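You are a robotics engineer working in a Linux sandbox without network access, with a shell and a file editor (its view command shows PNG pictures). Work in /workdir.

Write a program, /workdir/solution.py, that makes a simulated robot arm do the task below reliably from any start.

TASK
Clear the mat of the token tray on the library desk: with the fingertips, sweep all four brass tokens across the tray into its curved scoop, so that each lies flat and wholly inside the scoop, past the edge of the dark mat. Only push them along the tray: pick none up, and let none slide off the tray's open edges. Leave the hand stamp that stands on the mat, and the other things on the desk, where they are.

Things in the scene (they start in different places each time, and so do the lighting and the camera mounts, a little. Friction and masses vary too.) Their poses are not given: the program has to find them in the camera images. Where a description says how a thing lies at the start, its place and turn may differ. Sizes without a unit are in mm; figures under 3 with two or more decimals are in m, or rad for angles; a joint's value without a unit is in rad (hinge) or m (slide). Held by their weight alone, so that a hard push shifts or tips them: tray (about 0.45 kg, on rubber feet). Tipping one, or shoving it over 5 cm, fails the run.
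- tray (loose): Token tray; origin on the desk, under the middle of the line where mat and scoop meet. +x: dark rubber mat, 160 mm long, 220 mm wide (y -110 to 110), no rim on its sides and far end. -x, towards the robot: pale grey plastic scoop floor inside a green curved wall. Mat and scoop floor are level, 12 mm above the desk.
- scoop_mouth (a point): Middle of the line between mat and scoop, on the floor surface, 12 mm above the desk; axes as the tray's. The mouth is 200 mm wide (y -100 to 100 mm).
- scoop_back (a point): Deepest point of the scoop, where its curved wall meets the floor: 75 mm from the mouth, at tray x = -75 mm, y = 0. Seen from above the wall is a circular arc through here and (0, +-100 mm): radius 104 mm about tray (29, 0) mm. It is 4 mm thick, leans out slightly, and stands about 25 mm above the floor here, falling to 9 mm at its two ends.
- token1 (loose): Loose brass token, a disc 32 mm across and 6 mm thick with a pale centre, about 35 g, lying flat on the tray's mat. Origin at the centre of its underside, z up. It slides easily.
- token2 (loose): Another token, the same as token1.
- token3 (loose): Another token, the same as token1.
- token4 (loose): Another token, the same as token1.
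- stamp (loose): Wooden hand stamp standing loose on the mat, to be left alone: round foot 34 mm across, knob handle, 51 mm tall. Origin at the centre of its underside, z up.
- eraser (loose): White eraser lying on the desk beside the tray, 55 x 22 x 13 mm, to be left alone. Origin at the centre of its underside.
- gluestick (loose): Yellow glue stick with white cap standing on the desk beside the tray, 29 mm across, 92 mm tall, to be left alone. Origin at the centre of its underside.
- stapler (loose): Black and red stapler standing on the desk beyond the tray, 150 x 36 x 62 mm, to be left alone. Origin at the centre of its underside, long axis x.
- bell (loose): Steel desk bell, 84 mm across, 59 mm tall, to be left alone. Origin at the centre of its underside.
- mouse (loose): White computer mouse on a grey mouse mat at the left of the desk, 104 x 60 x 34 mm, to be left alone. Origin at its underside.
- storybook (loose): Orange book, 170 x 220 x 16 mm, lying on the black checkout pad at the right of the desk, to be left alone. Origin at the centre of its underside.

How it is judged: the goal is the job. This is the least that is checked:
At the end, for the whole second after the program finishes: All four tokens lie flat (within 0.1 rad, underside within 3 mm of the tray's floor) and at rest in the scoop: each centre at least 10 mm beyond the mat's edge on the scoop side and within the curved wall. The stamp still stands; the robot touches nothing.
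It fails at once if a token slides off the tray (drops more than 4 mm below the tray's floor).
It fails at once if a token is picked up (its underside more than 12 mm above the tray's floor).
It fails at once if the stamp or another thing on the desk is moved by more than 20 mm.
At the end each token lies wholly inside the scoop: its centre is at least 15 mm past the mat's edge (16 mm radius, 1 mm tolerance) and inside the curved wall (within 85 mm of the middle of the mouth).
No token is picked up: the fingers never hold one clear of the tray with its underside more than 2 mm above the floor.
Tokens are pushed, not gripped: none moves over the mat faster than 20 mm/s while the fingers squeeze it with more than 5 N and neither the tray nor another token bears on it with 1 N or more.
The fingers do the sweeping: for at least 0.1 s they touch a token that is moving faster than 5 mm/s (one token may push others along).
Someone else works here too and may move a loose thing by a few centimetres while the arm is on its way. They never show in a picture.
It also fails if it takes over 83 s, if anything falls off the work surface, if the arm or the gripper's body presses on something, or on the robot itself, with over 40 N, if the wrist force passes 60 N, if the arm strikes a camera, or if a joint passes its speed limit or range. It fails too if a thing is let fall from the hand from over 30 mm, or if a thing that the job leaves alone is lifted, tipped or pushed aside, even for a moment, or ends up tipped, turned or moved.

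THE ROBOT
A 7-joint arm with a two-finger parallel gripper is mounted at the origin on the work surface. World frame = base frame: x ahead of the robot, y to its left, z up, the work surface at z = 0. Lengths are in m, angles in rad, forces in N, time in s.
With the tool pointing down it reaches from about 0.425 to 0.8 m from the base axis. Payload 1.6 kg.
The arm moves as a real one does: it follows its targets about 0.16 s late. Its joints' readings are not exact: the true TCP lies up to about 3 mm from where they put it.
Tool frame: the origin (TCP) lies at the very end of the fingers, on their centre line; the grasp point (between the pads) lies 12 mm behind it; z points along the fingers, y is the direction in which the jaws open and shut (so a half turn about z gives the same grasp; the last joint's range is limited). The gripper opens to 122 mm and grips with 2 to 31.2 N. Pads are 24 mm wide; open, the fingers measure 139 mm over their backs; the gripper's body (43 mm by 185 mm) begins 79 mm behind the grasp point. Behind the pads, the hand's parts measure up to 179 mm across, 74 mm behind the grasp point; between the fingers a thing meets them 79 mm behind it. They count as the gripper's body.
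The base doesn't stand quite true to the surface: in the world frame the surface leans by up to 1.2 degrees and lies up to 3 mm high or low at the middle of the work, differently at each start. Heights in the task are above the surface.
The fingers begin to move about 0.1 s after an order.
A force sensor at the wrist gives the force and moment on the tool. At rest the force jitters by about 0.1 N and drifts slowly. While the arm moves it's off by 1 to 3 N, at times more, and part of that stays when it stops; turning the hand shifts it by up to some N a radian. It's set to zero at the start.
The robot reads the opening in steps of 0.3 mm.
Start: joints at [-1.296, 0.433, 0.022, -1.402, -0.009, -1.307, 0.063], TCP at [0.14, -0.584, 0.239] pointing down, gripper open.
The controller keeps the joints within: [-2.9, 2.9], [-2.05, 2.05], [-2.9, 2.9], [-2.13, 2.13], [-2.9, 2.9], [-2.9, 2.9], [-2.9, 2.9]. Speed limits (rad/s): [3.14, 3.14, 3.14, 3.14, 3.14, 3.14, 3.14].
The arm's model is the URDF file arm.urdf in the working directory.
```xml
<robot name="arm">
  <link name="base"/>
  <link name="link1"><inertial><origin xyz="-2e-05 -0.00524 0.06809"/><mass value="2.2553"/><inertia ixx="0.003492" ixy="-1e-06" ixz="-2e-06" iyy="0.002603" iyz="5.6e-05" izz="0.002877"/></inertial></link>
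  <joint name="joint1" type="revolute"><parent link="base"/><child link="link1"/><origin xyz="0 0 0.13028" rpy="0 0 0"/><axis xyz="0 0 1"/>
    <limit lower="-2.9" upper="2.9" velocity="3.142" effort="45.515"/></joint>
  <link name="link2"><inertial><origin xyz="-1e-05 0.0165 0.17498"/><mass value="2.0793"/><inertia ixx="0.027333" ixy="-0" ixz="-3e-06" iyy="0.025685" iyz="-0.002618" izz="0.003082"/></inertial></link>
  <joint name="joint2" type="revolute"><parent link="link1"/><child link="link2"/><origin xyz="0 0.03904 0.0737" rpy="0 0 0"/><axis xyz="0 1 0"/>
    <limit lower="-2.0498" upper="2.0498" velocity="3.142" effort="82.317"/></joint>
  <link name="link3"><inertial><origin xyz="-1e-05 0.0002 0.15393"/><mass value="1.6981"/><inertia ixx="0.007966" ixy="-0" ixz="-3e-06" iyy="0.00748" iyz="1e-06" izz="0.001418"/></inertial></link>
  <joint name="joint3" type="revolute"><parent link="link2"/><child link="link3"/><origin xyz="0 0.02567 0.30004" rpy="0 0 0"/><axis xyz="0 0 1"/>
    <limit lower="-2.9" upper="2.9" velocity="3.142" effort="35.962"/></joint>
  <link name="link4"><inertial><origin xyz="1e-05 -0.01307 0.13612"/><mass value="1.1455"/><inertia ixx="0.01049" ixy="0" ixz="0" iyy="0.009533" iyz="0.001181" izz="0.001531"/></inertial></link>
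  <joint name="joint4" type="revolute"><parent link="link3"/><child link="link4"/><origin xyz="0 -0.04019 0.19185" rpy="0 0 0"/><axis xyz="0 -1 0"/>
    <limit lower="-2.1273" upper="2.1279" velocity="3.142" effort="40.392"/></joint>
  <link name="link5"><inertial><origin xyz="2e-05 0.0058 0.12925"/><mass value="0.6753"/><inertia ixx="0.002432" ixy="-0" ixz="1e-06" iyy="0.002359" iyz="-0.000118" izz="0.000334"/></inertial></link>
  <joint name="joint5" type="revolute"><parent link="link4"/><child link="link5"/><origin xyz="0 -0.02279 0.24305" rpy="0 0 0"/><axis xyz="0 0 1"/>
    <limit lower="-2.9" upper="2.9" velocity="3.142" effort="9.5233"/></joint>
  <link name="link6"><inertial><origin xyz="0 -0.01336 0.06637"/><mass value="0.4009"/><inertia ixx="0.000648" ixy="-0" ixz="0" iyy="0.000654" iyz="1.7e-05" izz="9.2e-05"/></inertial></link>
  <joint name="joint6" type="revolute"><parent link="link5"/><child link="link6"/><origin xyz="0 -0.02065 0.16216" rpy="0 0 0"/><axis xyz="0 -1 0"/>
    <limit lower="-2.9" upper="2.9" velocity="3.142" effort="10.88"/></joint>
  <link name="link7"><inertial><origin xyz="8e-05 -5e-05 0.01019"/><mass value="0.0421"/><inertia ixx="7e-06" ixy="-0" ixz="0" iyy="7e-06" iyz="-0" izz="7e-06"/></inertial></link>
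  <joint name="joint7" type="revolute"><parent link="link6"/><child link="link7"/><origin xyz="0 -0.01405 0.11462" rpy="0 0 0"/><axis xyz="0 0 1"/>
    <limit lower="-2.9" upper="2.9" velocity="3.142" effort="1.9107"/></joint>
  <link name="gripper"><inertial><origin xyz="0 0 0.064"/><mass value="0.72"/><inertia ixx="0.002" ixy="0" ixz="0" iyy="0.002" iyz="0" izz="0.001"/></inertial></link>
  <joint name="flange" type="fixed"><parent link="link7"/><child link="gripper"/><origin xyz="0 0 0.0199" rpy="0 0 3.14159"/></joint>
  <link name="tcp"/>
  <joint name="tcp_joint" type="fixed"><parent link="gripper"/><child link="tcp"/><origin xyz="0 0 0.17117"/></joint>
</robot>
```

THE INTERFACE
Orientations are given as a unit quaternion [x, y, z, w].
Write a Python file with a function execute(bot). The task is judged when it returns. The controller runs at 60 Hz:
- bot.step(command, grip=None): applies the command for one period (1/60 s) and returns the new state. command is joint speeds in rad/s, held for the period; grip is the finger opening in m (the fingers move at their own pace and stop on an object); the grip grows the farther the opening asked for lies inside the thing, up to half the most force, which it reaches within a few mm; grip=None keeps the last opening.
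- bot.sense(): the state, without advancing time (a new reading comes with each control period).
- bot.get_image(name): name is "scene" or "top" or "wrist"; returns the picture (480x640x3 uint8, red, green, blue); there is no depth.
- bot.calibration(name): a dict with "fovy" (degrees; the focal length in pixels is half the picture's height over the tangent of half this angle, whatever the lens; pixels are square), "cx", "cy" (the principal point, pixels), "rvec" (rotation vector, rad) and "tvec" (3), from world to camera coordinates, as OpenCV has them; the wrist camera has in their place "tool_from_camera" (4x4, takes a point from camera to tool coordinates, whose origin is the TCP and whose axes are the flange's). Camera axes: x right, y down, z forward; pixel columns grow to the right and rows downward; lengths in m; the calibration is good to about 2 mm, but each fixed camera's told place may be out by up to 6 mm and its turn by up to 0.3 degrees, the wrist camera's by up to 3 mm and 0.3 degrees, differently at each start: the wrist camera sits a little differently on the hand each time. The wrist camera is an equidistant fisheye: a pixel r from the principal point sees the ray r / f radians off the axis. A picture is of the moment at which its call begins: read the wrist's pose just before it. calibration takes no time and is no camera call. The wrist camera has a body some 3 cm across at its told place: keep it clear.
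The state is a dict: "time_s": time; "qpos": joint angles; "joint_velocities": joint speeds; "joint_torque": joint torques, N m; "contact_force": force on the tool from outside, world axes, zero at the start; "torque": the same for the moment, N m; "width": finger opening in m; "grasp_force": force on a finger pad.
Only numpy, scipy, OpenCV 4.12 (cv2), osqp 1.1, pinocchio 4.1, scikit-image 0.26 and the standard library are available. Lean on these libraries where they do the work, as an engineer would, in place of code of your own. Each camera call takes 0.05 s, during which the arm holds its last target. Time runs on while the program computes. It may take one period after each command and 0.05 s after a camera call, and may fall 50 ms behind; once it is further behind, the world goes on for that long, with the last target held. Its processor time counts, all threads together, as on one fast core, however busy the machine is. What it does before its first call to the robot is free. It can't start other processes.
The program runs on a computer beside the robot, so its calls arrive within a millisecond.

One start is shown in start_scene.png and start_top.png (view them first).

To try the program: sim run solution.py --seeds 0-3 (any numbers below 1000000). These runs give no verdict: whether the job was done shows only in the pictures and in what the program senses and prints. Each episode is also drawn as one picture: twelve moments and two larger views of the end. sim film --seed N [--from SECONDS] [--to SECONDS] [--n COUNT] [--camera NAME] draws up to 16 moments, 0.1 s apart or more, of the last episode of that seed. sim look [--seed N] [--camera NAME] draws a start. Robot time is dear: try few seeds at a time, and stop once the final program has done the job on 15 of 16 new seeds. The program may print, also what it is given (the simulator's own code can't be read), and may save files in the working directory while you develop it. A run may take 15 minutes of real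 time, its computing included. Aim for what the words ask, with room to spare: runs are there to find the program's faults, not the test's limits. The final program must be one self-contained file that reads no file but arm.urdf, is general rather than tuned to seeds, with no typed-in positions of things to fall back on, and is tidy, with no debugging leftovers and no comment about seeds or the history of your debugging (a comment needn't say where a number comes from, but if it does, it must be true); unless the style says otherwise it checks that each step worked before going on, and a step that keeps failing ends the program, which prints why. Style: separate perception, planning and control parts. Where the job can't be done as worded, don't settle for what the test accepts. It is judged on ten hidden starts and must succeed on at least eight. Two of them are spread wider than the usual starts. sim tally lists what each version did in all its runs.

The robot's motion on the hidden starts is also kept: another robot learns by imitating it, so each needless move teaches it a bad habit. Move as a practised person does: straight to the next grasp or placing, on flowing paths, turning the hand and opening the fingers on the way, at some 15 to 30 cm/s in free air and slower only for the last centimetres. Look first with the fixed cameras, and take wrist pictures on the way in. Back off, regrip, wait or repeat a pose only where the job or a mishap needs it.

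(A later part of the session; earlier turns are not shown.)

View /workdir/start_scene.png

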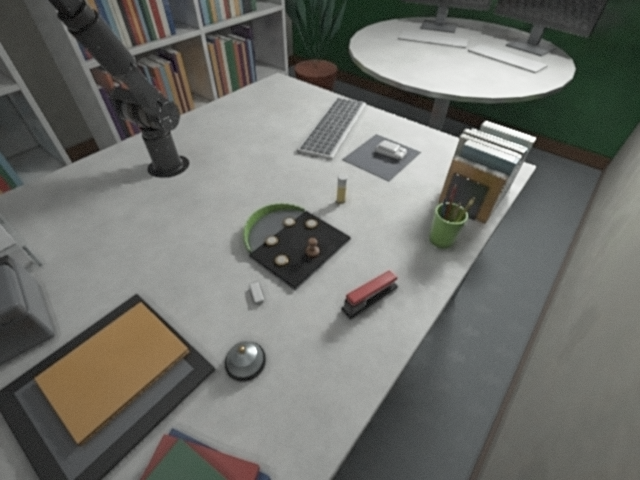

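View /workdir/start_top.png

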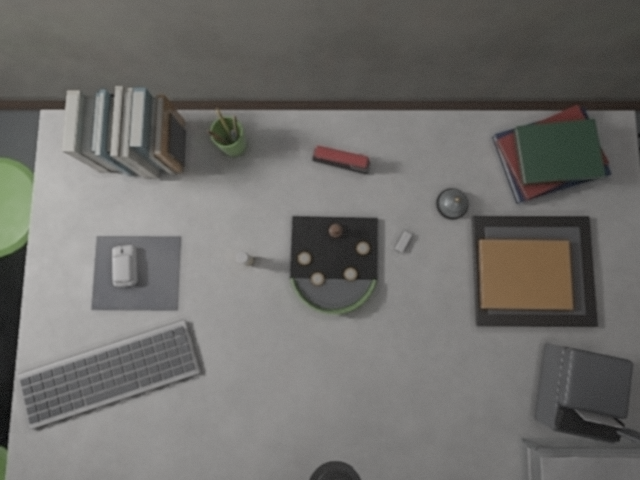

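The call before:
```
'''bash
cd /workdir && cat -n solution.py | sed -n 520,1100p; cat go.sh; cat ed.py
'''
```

```text
   520	def bezier(controls, count):
   521	    """Points of a Bezier curve; the control points and the result run along the first axis."""
   522	    return BPoly(np.asarray(controls)[:, None], [0, 1])(np.linspace(0, 1, count))
   523	
   524	
   525	def push_curves(token, slot, bend, count):
   526	    """Token places, hand places and hand yaws of pushes; arguments broadcast, samples come first."""
   527	    line = slot - token
   528	    heading, handle = np.arctan2(line[..., 1], line[..., 0]), 0.4 * norm(line)[..., None]
   529	    controls = np.array(np.broadcast_arrays(token, token + handle * unit(heading + bend[..., 0]),
   530	                                            slot - handle * unit(heading + bend[..., 1]), slot))
   531	    centres, backward = bezier(controls, count), -bezier(np.diff(controls, axis=0), count)
   532	    yaws = np.unwrap(np.arctan2(backward[..., 1], backward[..., 0]), axis=0)
   533	    yaws += np.multiply.outer(1 - np.linspace(0, 1, count)**2, np.broadcast_to(bend[..., 2], yaws.shape[1:]))
   534	    hands = centres + SEAT_DISTANCE * unit(yaws)
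   535	    landing = hands[:1] + LANDING_GAP * unit(yaws[:1])
   536	    return np.concatenate([centres[:1], centres]), np.concatenate([landing, hands]), np.concatenate([yaws[:1], yaws])
   537	
   538	
   539	def fork_distance(hands, axes, point):
   540	    """Distance from the fork's footprint to a point; `axes` are the hands' x axes."""
   541	    dx, dy = point[0] - hands[..., 0], point[1] - hands[..., 1]
   542	    along = np.abs(dx * axes[..., 0] + dy * axes[..., 1]) - FORK_HALF_SIZE[0]
   543	    across = np.abs(dy * axes[..., 0] - dx * axes[..., 1]) - FORK_HALF_SIZE[1]
   544	    return np.sqrt(np.maximum(along, 0)**2 + np.maximum(across, 0)**2)
   545	
   546	
   547	def crowding(clearance, wanted, least=-np.inf):
   548	    """Cost of passing nearer than wanted: 1 on touching, forbidding below the least clearance."""
   549	    return np.maximum(1 - clearance / wanted, 0)**2 + FORBIDDEN * (clearance < least)
   550	
   551	
   552	def plan_stroke(scene, hand_xy, must_touch, current=None):
   553	    """The first stroke of the cheapest way to fill the scoop, or None if it is full.
   554	
   555	    Costs are in metres of travel. `must_touch` asks for a landing well inside the mat;
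   556	    `current` is the stroke under way, which is kept unless another is clearly better.
   557	    """
   558	    waiting = np.flatnonzero(~in_scoop(scene.tokens))
   559	    if not len(waiting):
   560	        return None
   561	    # Axes: sample, waiting token, slot, bend.
   562	    centres, hands, yaws = push_curves(scene.tokens[waiting, None, None], SLOTS[:, None], BENDS, 16)
   563	    axes = unit(yaws)
   564	    corners = (hands + FORK_OUTLINE[:, :1, None, None, None, None] * axes
   565	               + FORK_OUTLINE[:, 1:, None, None, None, None] * axes[..., ::-1] * (-1, 1))
   566	
   567	    def meeting(other):
   568	        fork = fork_distance(hands, axes, other) - TOKEN_RADIUS
   569	        passing = np.minimum(fork, norm(centres - other) - 2 * TOKEN_RADIUS).min(axis=0)
   570	        return crowding(fork[0], 0.009, 0.003) + 0.05 * crowding(passing, 0.004)
   571	
   572	    room = cv2.distanceTransform((~(WALL | scene.clutter)).astype(np.uint8), cv2.DIST_L2, 5) * TRAY_GRID.cell
   573	    stamp_gap = norm(centres - scene.stamp) - STAMP_RADIUS - TOKEN_RADIUS
   574	    margin = mat_margin(centres)
   575	    cost = (norm(np.diff(hands, axis=0)).sum(axis=0)
   576	            + 0.06 * np.abs(np.diff(yaws, axis=0)).sum(axis=0) + 0.02 * (np.abs(yaws[0]) + np.abs(yaws[-1]))
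   577	            + 0.05 * np.abs(BENDS[:, 2]) + FORBIDDEN * (np.abs(yaws).max(axis=0) > MAX_HAND_TURN)
   578	            + 2 * crowding(fork_distance(hands, axes, scene.stamp).min(axis=0) - STAMP_RADIUS, 0.016, 0.004)
   579	            + 2 * crowding(stamp_gap.min(axis=0), 0.014, np.minimum(0.004, stamp_gap[0] - 0.0005))
   580	            + crowding(margin.min(axis=0), 0.022, np.minimum(0.012, margin[0] - 0.0005))
   581	            + crowding(TRAY_GRID.sample(room, centres).min(axis=0) - TOKEN_RADIUS, 0.007)
   582	            + 2 * crowding(TRAY_GRID.sample(room, corners).min(axis=(0, 1)), 0.012)
   583	            + 3 * np.maximum(-mat_margin(corners).min(axis=(0, 1)), 0))
   584	    for token in scene.tokens[in_scoop(scene.tokens)]:
   585	        cost += meeting(token)
   586	    past_token = [meeting(scene.tokens[token]) for token in waiting]
   587	    past_slot = [meeting(slot) for slot in SLOTS]
   588	
   589	    def options(left, filled):
   590	        """(cost per bend, token, slot) of each possible next stroke, later strokes included."""
   591	        for i, slot in product(left, set(range(len(SLOTS))) - filled):
   592	            yield (cost[i, slot] + sum(past_token[j][i, slot] for j in left - {i})
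   593	                   + sum(past_slot[j][i, slot] for j in filled), cheapest(left - {i}, filled | {slot}), i, slot)
   594	
   595	    @cache
   596	    def cheapest(left, filled):
   597	        return min((now.min() + later for now, later, _, _ in options(left, filled)), default=0.0)
   598	
   599	    choices = []
   600	    for now, later, i, slot in options(frozenset(range(len(waiting))), frozenset()):
   601	        # A token that is hemmed in for now may come free once the others are gone.
   602	        total = now + min(later, FORBIDDEN / 2) + 0.3 * norm(hands[0, i, slot] - hand_xy)
   603	        if must_touch:
   604	            total += crowding(mat_margin(corners[:, 0, i, slot]).min(axis=0), 0.015)
   605	        if current is not None and (current.token, current.slot) == (waiting[i], slot):
   606	            total[current.bend] -= 0.06
   607	        choices.append((total.min(), waiting[i], slot, total.argmin()))
   608	    total, token, slot, bend = min(choices)
   609	    if total > 0.9 * FORBIDDEN:
   610	        raise TaskError("no token that is left can be reached and pushed without touching something else")
   611	    _, hands, yaws = push_curves(scene.tokens[token], SLOTS[slot], BENDS[bend], 60)
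   612	
   613	    # Land as far behind the token as leaves the same room to whatever else is there.
   614	    back = unit(yaws[0])
   615	    spare = np.linspace(0, SPARE_GAP, 7)
   616	    landings = hands[0] + spare[:, None] * back
   617	    outline = landings + (FORK_OUTLINE @ [back, back[::-1] * (-1, 1)])[:, None]
   618	    rooms = [LANDING_GAP - 0.004 + spare, TRAY_GRID.sample(room, outline).min(axis=0) - 0.004,
   619	             fork_distance(landings, back, scene.stamp) - STAMP_RADIUS - 0.006]
   620	    rooms += [fork_distance(landings, back, other) - TOKEN_RADIUS for other in np.delete(scene.tokens, token, axis=0)]
   621	    hands[0] = landings[np.min(rooms, axis=0).argmax()]
   622	    heights = SWEEP_HEIGHT + np.linspace(0, SWEEP_RISE, len(yaws))
   623	    return Stroke(token, slot, bend, np.column_stack([hands, heights, yaws]))
   624	
   625	
   626	def raised(pose, height):
   627	    return np.array([pose[0], pose[1], height, pose[3]])
   628	
   629	
   630	def clears_stamp(poses, stamp):
   631	    """Whether a path keeps as far from the stamp as is wanted, or as its two ends allow."""
   632	    gap = fork_distance(poses[:, :2], unit(poses[:, 3]), stamp) - STAMP_RADIUS
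   633	    low = poses[:, 2] < STAMP_HEIGHT + 0.012
   634	    return bool(np.all(gap[low] > min(0.017, max(min(gap[0], gap[-1]) - 0.003, 0.002))))
   635	
   636	
   637	def lift_off(start, height):
   638	    """The control point that takes the fork up and slightly back, off the token it has pushed."""
   639	    return raised(start, height) + np.r_[0.008 * unit(start[3]), 0, 0] * (start[2] < TOKEN_HEIGHT)
   640	
   641	
   642	def approach_path(start, goal):
   643	    """From afar: stay high above the desk's things, then come down from overhead."""
   644	    above = raised(goal, 0.17)
   645	    return bezier([start, raised((start + goal) / 2, max(start[2], above[2])), above, above, goal], 200)
   646	
   647	
   648	def hop_path(start, goal, stamp):
   649	    """The lowest arch from one pose over the tray to another that clears the stamp."""
   650	    line = (goal - start)[:2]
   651	    aside = np.array([-line[1], line[0]]) / max(norm(line), 1e-9)
   652	    aside = np.r_[-np.copysign(1, aside @ (stamp - start[:2])) * aside, 0, 0]
   653	    for height, swerve in ((0.032, 0), (0.032, 0.02), (0.032, 0.05), (0.075, 0), (0.100, 0)):
   654	        leave, arrive = lift_off(start, max(height, start[2])), raised(goal, max(height, goal[2], 0.7 * start[2]))
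   655	        poses = bezier([start, leave, leave + 0.5 * swerve * aside, arrive + swerve * aside, arrive, goal], 120)
   656	        if clears_stamp(poses, stamp):
   657	            return poses
   658	    corners = [start, raised(start, leave[2]), arrive, goal]
   659	    return np.vstack([np.linspace(a, b, 40) for a, b in zip(corners, corners[1:])])
   660	
   661	
   662	def withdrawal_path(start):
   663	    """Up and over the scoop, to where the wrist camera sees all of it past the fingers."""
   664	    goal = raised(start, 0.10) - np.r_[0.025 * unit(start[3]), 0, 0]
   665	    return bezier([start, lift_off(start, max(0.05, start[2])), goal], 60)
   666	
   667	
   668	def bent_path(poses, goal):
   669	    """A path bent smoothly towards a new end, with most of the bend made early."""
   670	    travelled = np.r_[0, np.cumsum(norm(np.diff(poses[:, :3], axis=0)))]
   671	    phase = np.minimum(travelled / max(0.75 * travelled[-1], 1e-9), 1)
   672	    return poses + (phase**2 * (3 - 2 * phase))[:, None] * (goal - poses[-1])
   673	
   674	
   675	# ----------------------------------------------------------------------------
   676	# Control (in the world frame)
   677	# ----------------------------------------------------------------------------
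   678	
   679	PERIOD = 1 / 60
   680	CAMERA_PERIODS = 3
   681	FREE_SPEED, PUSH_SPEED, CREEP_SPEED, TOUCH_SPEED = 0.28, 0.10, 0.022, 0.012
   682	ACCELERATION, TURN_RATE = 0.6, 1.6
   683	
   684	
   685	class Trajectory:
   686	    """A path of hand poses, timed within speed and acceleration limits and ending at rest.
   687	
   688	    Its first `creep` metres are taken slowly.
   689	    """
   690	
   691	    def __init__(self, poses, speed, start_speed=0.0, creep=0.0):
   692	        steps = np.diff(poses, axis=0)
   693	        travel = np.r_[0, np.cumsum(np.hypot(norm(steps[:, :3]), 0.02 * steps[:, 3]) + 1e-9)]
   694	        self.travel = np.linspace(0, travel[-1], max(int(travel[-1] / 0.0005), 12))
   695	        self.poses = np.column_stack([np.interp(self.travel, travel, column) for column in poses.T])
   696	        step = self.travel[1]
   697	        slope = np.gradient(self.poses, step, axis=0)
   698	        curvature = np.convolve(norm(np.gradient(slope[:, :3], step, axis=0)), np.ones(9) / 9, "same")
   699	        limit = np.minimum.reduce([np.where(self.travel < creep, CREEP_SPEED, speed),
   700	                                   TURN_RATE / (np.abs(slope[:, 3]) + 1e-9),
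   701	                                   np.sqrt(1.5 * ACCELERATION / (curvature + 1e-9))])**2
   702	        limit[0], limit[-1] = start_speed**2, 0.0
   703	        gain = 2 * ACCELERATION * self.travel
   704	        self.speeds = np.sqrt(np.minimum(np.minimum.accumulate(limit - gain) + gain,
   705	                                         np.minimum.accumulate((limit + gain)[::-1])[::-1] - gain).clip(0))
   706	        self.times = np.r_[0, np.cumsum(2 * step / (self.speeds[1:] + self.speeds[:-1]))]
   707	        self.clock = 0.0
   708	
   709	    def _now(self, values):
   710	        return np.interp(self.clock, self.times, values)
   711	
   712	    @property
   713	    def pose(self):
   714	        return np.array([self._now(column) for column in self.poses.T])
   715	
   716	    @property
   717	    def speed(self):
   718	        return self._now(self.speeds)
   719	
   720	    @property
   721	    def distance_left(self):
   722	        return self.travel[-1] - self._now(self.travel)
   723	
   724	    def rest(self, distance=np.inf):
   725	        """The poses still ahead, up to a distance."""
   726	        ahead = self.travel - self._now(self.travel)
   727	        return np.vstack([self.pose, self.poses[(ahead > 0) & (ahead <= distance)]])
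   728	
   729	
   730	class Servo:
   731	    """Turns wanted joint angles into orders that the joints follow evenly, all equally late.
   732	
   733	    The drives are PID loops behind a lag, and stop integrating while any joint moves fast.
   734	    Friction stalls a joint each time it reverses, which would dip the fingertips by more than
   735	    their clearance. So each reversal adds an extra order that overcomes the friction at once,
   736	    and that fades as the drive's integrator takes over.
   737	    """
   738	    START = np.array([-1.296, 0.433, 0.022, -1.402, -0.009, -1.307, 0.063])
   739	    LAGS = np.array([0.087, 0.040, 0.030])
   740	    HEAVY = [0, 1, 3]  # the joints whose friction matters; the next five arrays are theirs
   741	    STIFFNESS = np.array([850.0, 1200.0, 560.0])  # N m / rad
   742	    FRICTION = np.array([1.7, 2.5, 1.6])  # N m, with no load
   743	    LOAD_FRICTION = np.array([0.0, 0.25, 0.11])  # share of the gravity torque
   744	    FEEDBACK = np.array([0.4, 1.0, 1.0])
   745	    STAND_IN = np.array([0.0, 0.5, 0.5])  # integral action while the drives have none
   746	    INTEGRAL_TIME, INTEGRATING_BELOW = 0.24, 0.3  # s, rad/s
   747	    REVERSAL_TRAVEL, REVERSAL_TIME = 0.0003, 0.05
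   748	    PULSE_SHARE, PULSE_TIME = 0.55, 0.08  # a brief overshoot of the extra order makes up for the lag
   749	    MAX_SPEED = 2.4
   750	
   751	    def __init__(self, joints, torque, gravity):
   752	        # The drives aim at the start angles, though the joints may rest anywhere within their play.
   753	        self.target = self.START.copy() if np.allclose(joints, self.START, rtol=0, atol=0.012) else joints.copy()
   754	        self.stages = np.array([joints] * (len(self.LAGS) + 1))  # the wanted angles, ever more lagged
   755	        self.extra, self.pulse, self.error = np.zeros((3, len(self.HEAVY)))
   756	        self.observe(joints, gravity)
   757	        self.sliding = np.clip((torque - gravity)[self.HEAVY] / self.friction, -1, 1)
   758	
   759	    def observe(self, joints, gravity):
   760	        self.friction = self.FRICTION + self.LOAD_FRICTION * np.abs(gravity[self.HEAVY])
   761	        self.error += 0.5 * (np.clip((self.stages[-1] - joints)[self.HEAVY], -0.01, 0.01) - self.error)
   762	
   763	    def pass_period(self):
   764	        before = self.stages.copy()
   765	        for stage, lag in enumerate(self.LAGS, 1):
   766	            self.stages[stage] += (self.stages[stage - 1] - self.stages[stage]) * PERIOD / (lag + PERIOD)
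   767	        travel = self.stages - before
   768	        if np.abs(travel[-2]).max() < self.INTEGRATING_BELOW * PERIOD:
< truncated lines 250-307 >
...self.WRIST_TO_TCP
   827	        rotation = pin.exp3(self.lean + tilt * np.array([-pose[1], pose[0], 0]) / radius) @ self._upright(pose[3])
   828	        position = pose[:3] + (0, 0, tilt * FINGER_HALF_WIDTH)
   829	        joints = self.joints.copy()
   830	        for _ in range(3):
   831	            tool = self.tool(joints)
   832	            error = np.r_[position - tool[:3, 3], pin.log3(rotation @ tool[:3, :3].T)]
   833	            jacobian = pin.computeFrameJacobian(self.model, self.data, joints, self.tcp, pin.LOCAL_WORLD_ALIGNED)
   834	            joints[self.FREE_JOINTS] += np.linalg.solve(jacobian[:, self.FREE_JOINTS], error)
   835	        if (norm(error) > 0.001 or np.any(joints < self.model.lowerPositionLimit + 0.01)
   836	                or np.any(joints > self.model.upperPositionLimit - 0.01)):
   837	            raise TaskError(f"the hand cannot reach {np.round(pose, 3)}")
   838	        return joints
   839	
   840	    def step(self, pose):
   841	        """Order a hand pose for one period."""
   842	        self.lean *= 0.95
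   843	        self.pose, self.joints = pose, self._solve(pose)
   844	        now = self.bot.sense()["time_s"]
   845	        for _ in range(round((now - self.state["time_s"]) / PERIOD)):
   846	            self.servo.pass_period()
   847	        self.state = self.bot.step(self.servo.order(self.joints), FORK_GAP)
   848	        self.servo.observe(self.state["qpos"], self._gravity())
   849	        self.forces.append(np.array(self.state["contact_force"]))
   850	
   851	    def force_jump(self):
   852	        """The wrist force now, less its level a moment ago."""
   853	        forces = np.array(self.forces)
   854	        return forces[-2:].mean(axis=0) - forces[:18].mean(axis=0)
   855	
   856	    def start(self, poses, speed, creep=0.0):
   857	        """Take a new path that begins at the present pose, keeping the present speed."""
   858	        self.ease = 0.0
   859	        self.trajectory = Trajectory(poses, speed, self.trajectory.speed if self.trajectory else 0.0, creep)
   860	
   861	    def _advance(self, periods=1.0):
   862	        self.trajectory.clock += periods * PERIOD
   863	        # A squeeze on the pads means that a seated token is being pressed down: ease upwards.
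   864	        squeeze = np.clip(self.state["grasp_force"] - self.EASY_SQUEEZE, 0, 1)
   865	        self.ease = min(self.ease + squeeze * self.EASE_SPEED * PERIOD, self.MAX_EASE)
   866	        self.step(self.trajectory.pose + (0, 0, self.ease, 0))
   867	
   868	    def _landing_pace(self):
   869	        """Slow the last of a descent for as long as the joints' play leaves the hand off its path."""
   870	        if self.trajectory.distance_left > self.LANDING_STRETCH:
   871	            return 1.0
   872	        stray = norm((self.tool() - self.tool(self.servo.stages[-1]))[:2, 3])
   873	        return np.interp(stray, self.LANDING_STRAY, (1.0, 0.15))
   874	
   875	    def follow(self, distance_left=0.0, landing=False):
   876	        """Go on until so much of the path is left; on a bump stop and return False."""
   877	        while self.trajectory.distance_left > distance_left + 1e-9:
   878	            self._advance(self._landing_pace() if landing else 1.0)
   879	            bumped = norm(self.force_jump()) > self.BUMP_FORCE or self.state["grasp_force"] > self.BUMP_SQUEEZE
   880	            if bumped and self.state["time_s"] > self.guard_from:
   881	                # Coming free again makes the force jump too, which is no new bump.
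   882	                self.trajectory, self.guard_from = None, self.state["time_s"] + 0.9
   883	                self.step(np.r_[self.tool()[:3, 3], self.pose[3]])
   884	                return False
   885	        return True
   886	
   887	    def brake(self):
   888	        """Come to rest along the present path."""
   889	        poses = self.trajectory.rest(self.trajectory.speed**2 / (2 * ACCELERATION) + 0.002)
   890	        if len(poses) > 1:
   891	            self.start(poses, FREE_SPEED)
   892	            self.follow()
   893	
   894	    def hold(self, duration):
   895	        for _ in range(round(duration / PERIOD)):
   896	            self.step(self.pose)
   897	
   898	    def picture(self, name):
   899	        """Take a picture. The target stands still meanwhile, so it is led before and caught up after."""
   900	        if self.trajectory:
   901	            self._advance(1 + CAMERA_PERIODS / 2)
   902	            self.trajectory.clock += CAMERA_PERIODS / 2 * PERIOD
   903	        else:
   904	            self.step(self.pose)
   905	        hand = None
   906	        if name == "wrist":
   907	            jacobian = pin.computeFrameJacobian(self.model, self.data, np.array(self.state["qpos"]), self.tcp, pin.LOCAL)
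   908	            hand = self.tool(), jacobian @ self.state["joint_velocities"], self.state["width"]
   909	        image = self.bot.get_image(name)
   910	        return Picture(image, self.bot.calibration(name), hand)
   911	
   912	    def touch_down(self, depth):
   913	        """Sink slowly until the fingertips meet something; return where, or None."""
   914	        self.trajectory = None
   915	        for count in range(round(depth / TOUCH_SPEED / PERIOD)):
   916	            self.step(self.pose - (0, 0, TOUCH_SPEED * PERIOD, 0))
   917	            if self.force_jump()[2] > self.TOUCH_FORCE and count * PERIOD > 0.25:
   918	                contact, self.guard_from = self.tool()[:3, 3], self.state["time_s"] + 0.4
   919	                self.step(raised(self.pose, self.pose[2] + 0.16 * TOUCH_SPEED))
   920	                return contact
   921	        return None
   922	
   923	
   924	# ----------------------------------------------------------------------------
   925	# The task
   926	# ----------------------------------------------------------------------------
   927	
   928	class Sweeper:
   929	    TOUCH_RANGE = 0.008  # the floor is sought from this far above where the camera puts it
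   930	    MAX_SETBACKS, MAX_DETOURS, MAX_PUSHES = 5, 2, 10
   931	    TIME_LIMIT = 72.0
   932	
   933	    def __init__(self, bot):
   934	        self.scene = Scene()
   935	        self.arm = Arm(bot)
   936	        self.floor_point = None  # where the fingertips touched the mat
   937	        self.setbacks = self.pushes = 0
   938	        self.pushed = set()
   939	
   940	    def _frame(self):
   941	        """The tray frame, put at the height where the fingertips found its floor, and its yaw."""
   942	        frame = self.scene.tray.pose.copy()
   943	        if self.floor_point is not None:
   944	            frame[:3, 3] += frame[:3, 2] * ((self.floor_point - frame[:3, 3]) @ frame[:3, 2])
   945	        return frame, np.arctan2(frame[1, 0], frame[0, 0])
   946	
   947	    def to_world(self, poses):
   948	        frame, yaw = self._frame()
   949	        return np.concatenate([transform(frame, poses[..., :3]), poses[..., 3:] + yaw], axis=-1)
   950	
   951	    def to_tray(self, poses):
   952	        frame, yaw = self._frame()
   953	        return np.concatenate([transform(np.linalg.inv(frame), poses[..., :3]), poses[..., 3:] - yaw], axis=-1)
   954	
   955	    @property
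   956	    def hand(self):
   957	        return self.to_tray(self.arm.pose)
   958	
   959	    def go(self, poses, speed=FREE_SPEED, creep=0.0):
   960	        self.arm.start(self.to_world(poses), speed, creep)
   961	
   962	    def look(self):
   963	        return self.scene.refresh(self.arm.picture("wrist"))
   964	
   965	    def plan(self, current=None):
   966	        if any(not in_scoop(self.scene.tokens[token]) for token in self.pushed):
   967	            # The fingertips may have passed over that token: feel for the floor afresh.
   968	            self.floor_point, self.pushed = None, set()
   969	        return plan_stroke(self.scene, self.hand[:2], self.floor_point is None, current)
   970	
   971	    def landing(self, stroke):
   972	        return raised(stroke.poses[0], self.TOUCH_RANGE if self.floor_point is None else SWEEP_HEIGHT)
   973	
   974	    def recover(self, reason):
   975	        """After a setback, rise to where the wrist camera sees the whole tray and find everything again."""
   976	        for side in (1, -1, 0):
   977	            self.setbacks += 1
   978	            if self.setbacks > self.MAX_SETBACKS:
   979	                break
   980	            print(f"Looking again: {reason}.")
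   981	            self.go(hop_path(self.hand, np.array([-0.01, 0.05 * side, 0.15, 0.0]), self.scene.stamp))
   982	            if not self.arm.follow():
   983	                reason = "the hand bumped into something"
   984	            elif self.look() and self.scene.complete:
   985	                return
   986	        raise TaskError(reason)
   987	
   988	    def set_off(self, stroke):
   989	        """Start towards a stroke's landing; return the distances from it at which to take pictures."""
   990	        if norm(self.hand[:2]) > 0.3:
   991	            self.go(approach_path(self.hand, self.landing(stroke)))
   992	            return [0.25, 0.14, 0.055]
   993	        self.go(hop_path(self.hand, self.landing(stroke), self.scene.stamp))
   994	        length = self.arm.trajectory.distance_left
   995	        return [length - 0.014, 0.5 * length]  # the first shows the token just pushed
   996	
   997	    def steer(self, stroke):
   998	        """Bend the path under way to a stroke's landing; say whether that could be done."""
   999	        rest, goal = self.to_tray(self.arm.trajectory.rest()), self.landing(stroke)
  1000	        poses = bent_path(rest, goal)
  1001	        shift = norm((goal - rest[-1]) * (1, 1, 0, 0.03))
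  1002	        if shift > 0.5 * self.arm.trajectory.distance_left or not clears_stamp(poses, self.scene.stamp):
  1003	            return False
  1004	        self.go(poses)
  1005	        return True
  1006	
  1007	    def fly_in(self, stroke):
  1008	        """Bring the fork down behind a token, steering by wrist pictures. Return (stroke, trouble)."""
  1009	        looks, sighted, detours = self.set_off(stroke), False, 0
  1010	        while looks:
  1011	            if not self.arm.follow(looks.pop(0)):
  1012	                return stroke, "the hand bumped into something on its way"
  1013	            sighted |= self.look()
  1014	            if not (looks or (sighted and self.scene.complete)):
  1015	                self.arm.brake()
  1016	                return stroke, "a token, the stamp or the tray is not where it was expected"
  1017	            stroke = self.plan(stroke)
  1018	            if stroke is None:
  1019	                self.arm.brake()
  1020	                return None, None
  1021	            if not self.steer(stroke):
  1022	                self.arm.brake()
  1023	                detours += 1
  1024	                if detours > self.MAX_DETOURS:
  1025	                    return stroke, "the way to the token keeps changing"
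  1026	                looks = self.set_off(stroke)[1:]
  1027	        landed = self.arm.follow(landing=self.floor_point is not None)
  1028	        return stroke, None if landed else "the fingers came down on something"
  1029	
  1030	    def find_floor(self):
  1031	        """Touch the mat to learn its height. Return the trouble, if any."""
  1032	        contact = self.arm.touch_down(2 * self.TOUCH_RANGE)
  1033	        if contact is None:
  1034	            return "the fingertips did not meet the mat"
  1035	        if transform(np.linalg.inv(self.scene.tray.pose), contact)[2] > TOKEN_HEIGHT:
  1036	            return "the fingertips met something above the mat"
  1037	        self.floor_point = contact
  1038	        return None
  1039	
  1040	    def push(self, stroke):
  1041	        """Push a token to its slot, where the next picture has to show it. Return the trouble, if any."""
  1042	        self.pushes += 1
  1043	        if self.pushes > self.MAX_PUSHES:
  1044	            raise TaskError("the pushes keep failing to bring the tokens into the scoop")
  1045	        self.pushed.add(stroke.token)
  1046	        self.go(np.vstack([self.hand, stroke.poses]), PUSH_SPEED, creep=0.005)
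  1047	        self.scene.token_lost[stroke.token] = True
  1048	        if not self.arm.follow():
  1049	            return "a push was blocked"
  1050	        self.scene.tokens[stroke.token] = SLOTS[stroke.slot]
  1051	        return None
  1052	
  1053	    def withdraw(self):
  1054	        """Lift the hand away and count the tokens in the scoop. Return the trouble, if any."""
  1055	        self.go(withdrawal_path(self.hand))
  1056	        if not self.arm.follow():
  1057	            return "the hand bumped into something while lifting"
  1058	        self.scene.token_lost[:] = True
  1059	        if not (self.look() and self.scene.complete and in_scoop(self.scene.tokens).all()):
  1060	            return "not all the tokens are seen in the scoop"
  1061	        return None
  1062	
  1063	    def run(self):
  1064	        if not any(self.scene.survey(self.arm.picture(name)) for name in ("top", "scene", "top")):
  1065	            raise TaskError("the fixed cameras do not show the tray with four tokens and the stamp")
  1066	        while self.arm.state["time_s"] < self.TIME_LIMIT:
  1067	            stroke = self.plan()
  1068	            if stroke is None:
  1069	                trouble = self.withdraw()
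  1070	                if not trouble:
  1071	                    self.arm.hold(0.2)
  1072	                    return
  1073	            else:
  1074	                stroke, trouble = self.fly_in(stroke)
  1075	                if stroke and not trouble and self.floor_point is None:
  1076	                    trouble = self.find_floor()
  1077	                if stroke and not trouble:
  1078	                    trouble = self.push(stroke)
  1079	            if trouble:
  1080	                self.recover(trouble)
  1081	        raise TaskError("time is running out")
  1082	
  1083	    def lift_clear(self):
  1084	        """Leave the hand where it touches nothing."""
  1085	        self.arm.trajectory = None
  1086	        if self.arm.pose[2] < 0.10:
  1087	            self.arm.start(np.array([self.arm.pose, raised(self.arm.pose, 0.11)]), FREE_SPEED)
  1088	            self.arm.follow()
  1089	
  1090	
  1091	def execute(bot):
  1092	    sweeper = Sweeper(bot)
  1093	    try:
  1094	        sweeper.run()
  1095	        print("All four tokens are in the scoop.")
  1096	    except TaskError as error:
  1097	        print(f"Stopped: {error}.")
  1098	        sweeper.lift_clear()
cat solution.py hook.py > dev.py; sim run dev.py --seeds $1 | tee d/last.txt | grep -v drawn; shift; python3 rp.py $(grep ' rec ' d/last.txt | awk '{print $2}') "$@"
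import re
s=open('solution.py').read()
def rep(a,b):
    global s
    assert s.count(a)==1,(s.count(a),a); s=s.replace(a,b)
def between(a,b,new):
    global s
    i=s.index(a); j=s.index(b,i); s=s[:i]+new+s[j:]
```

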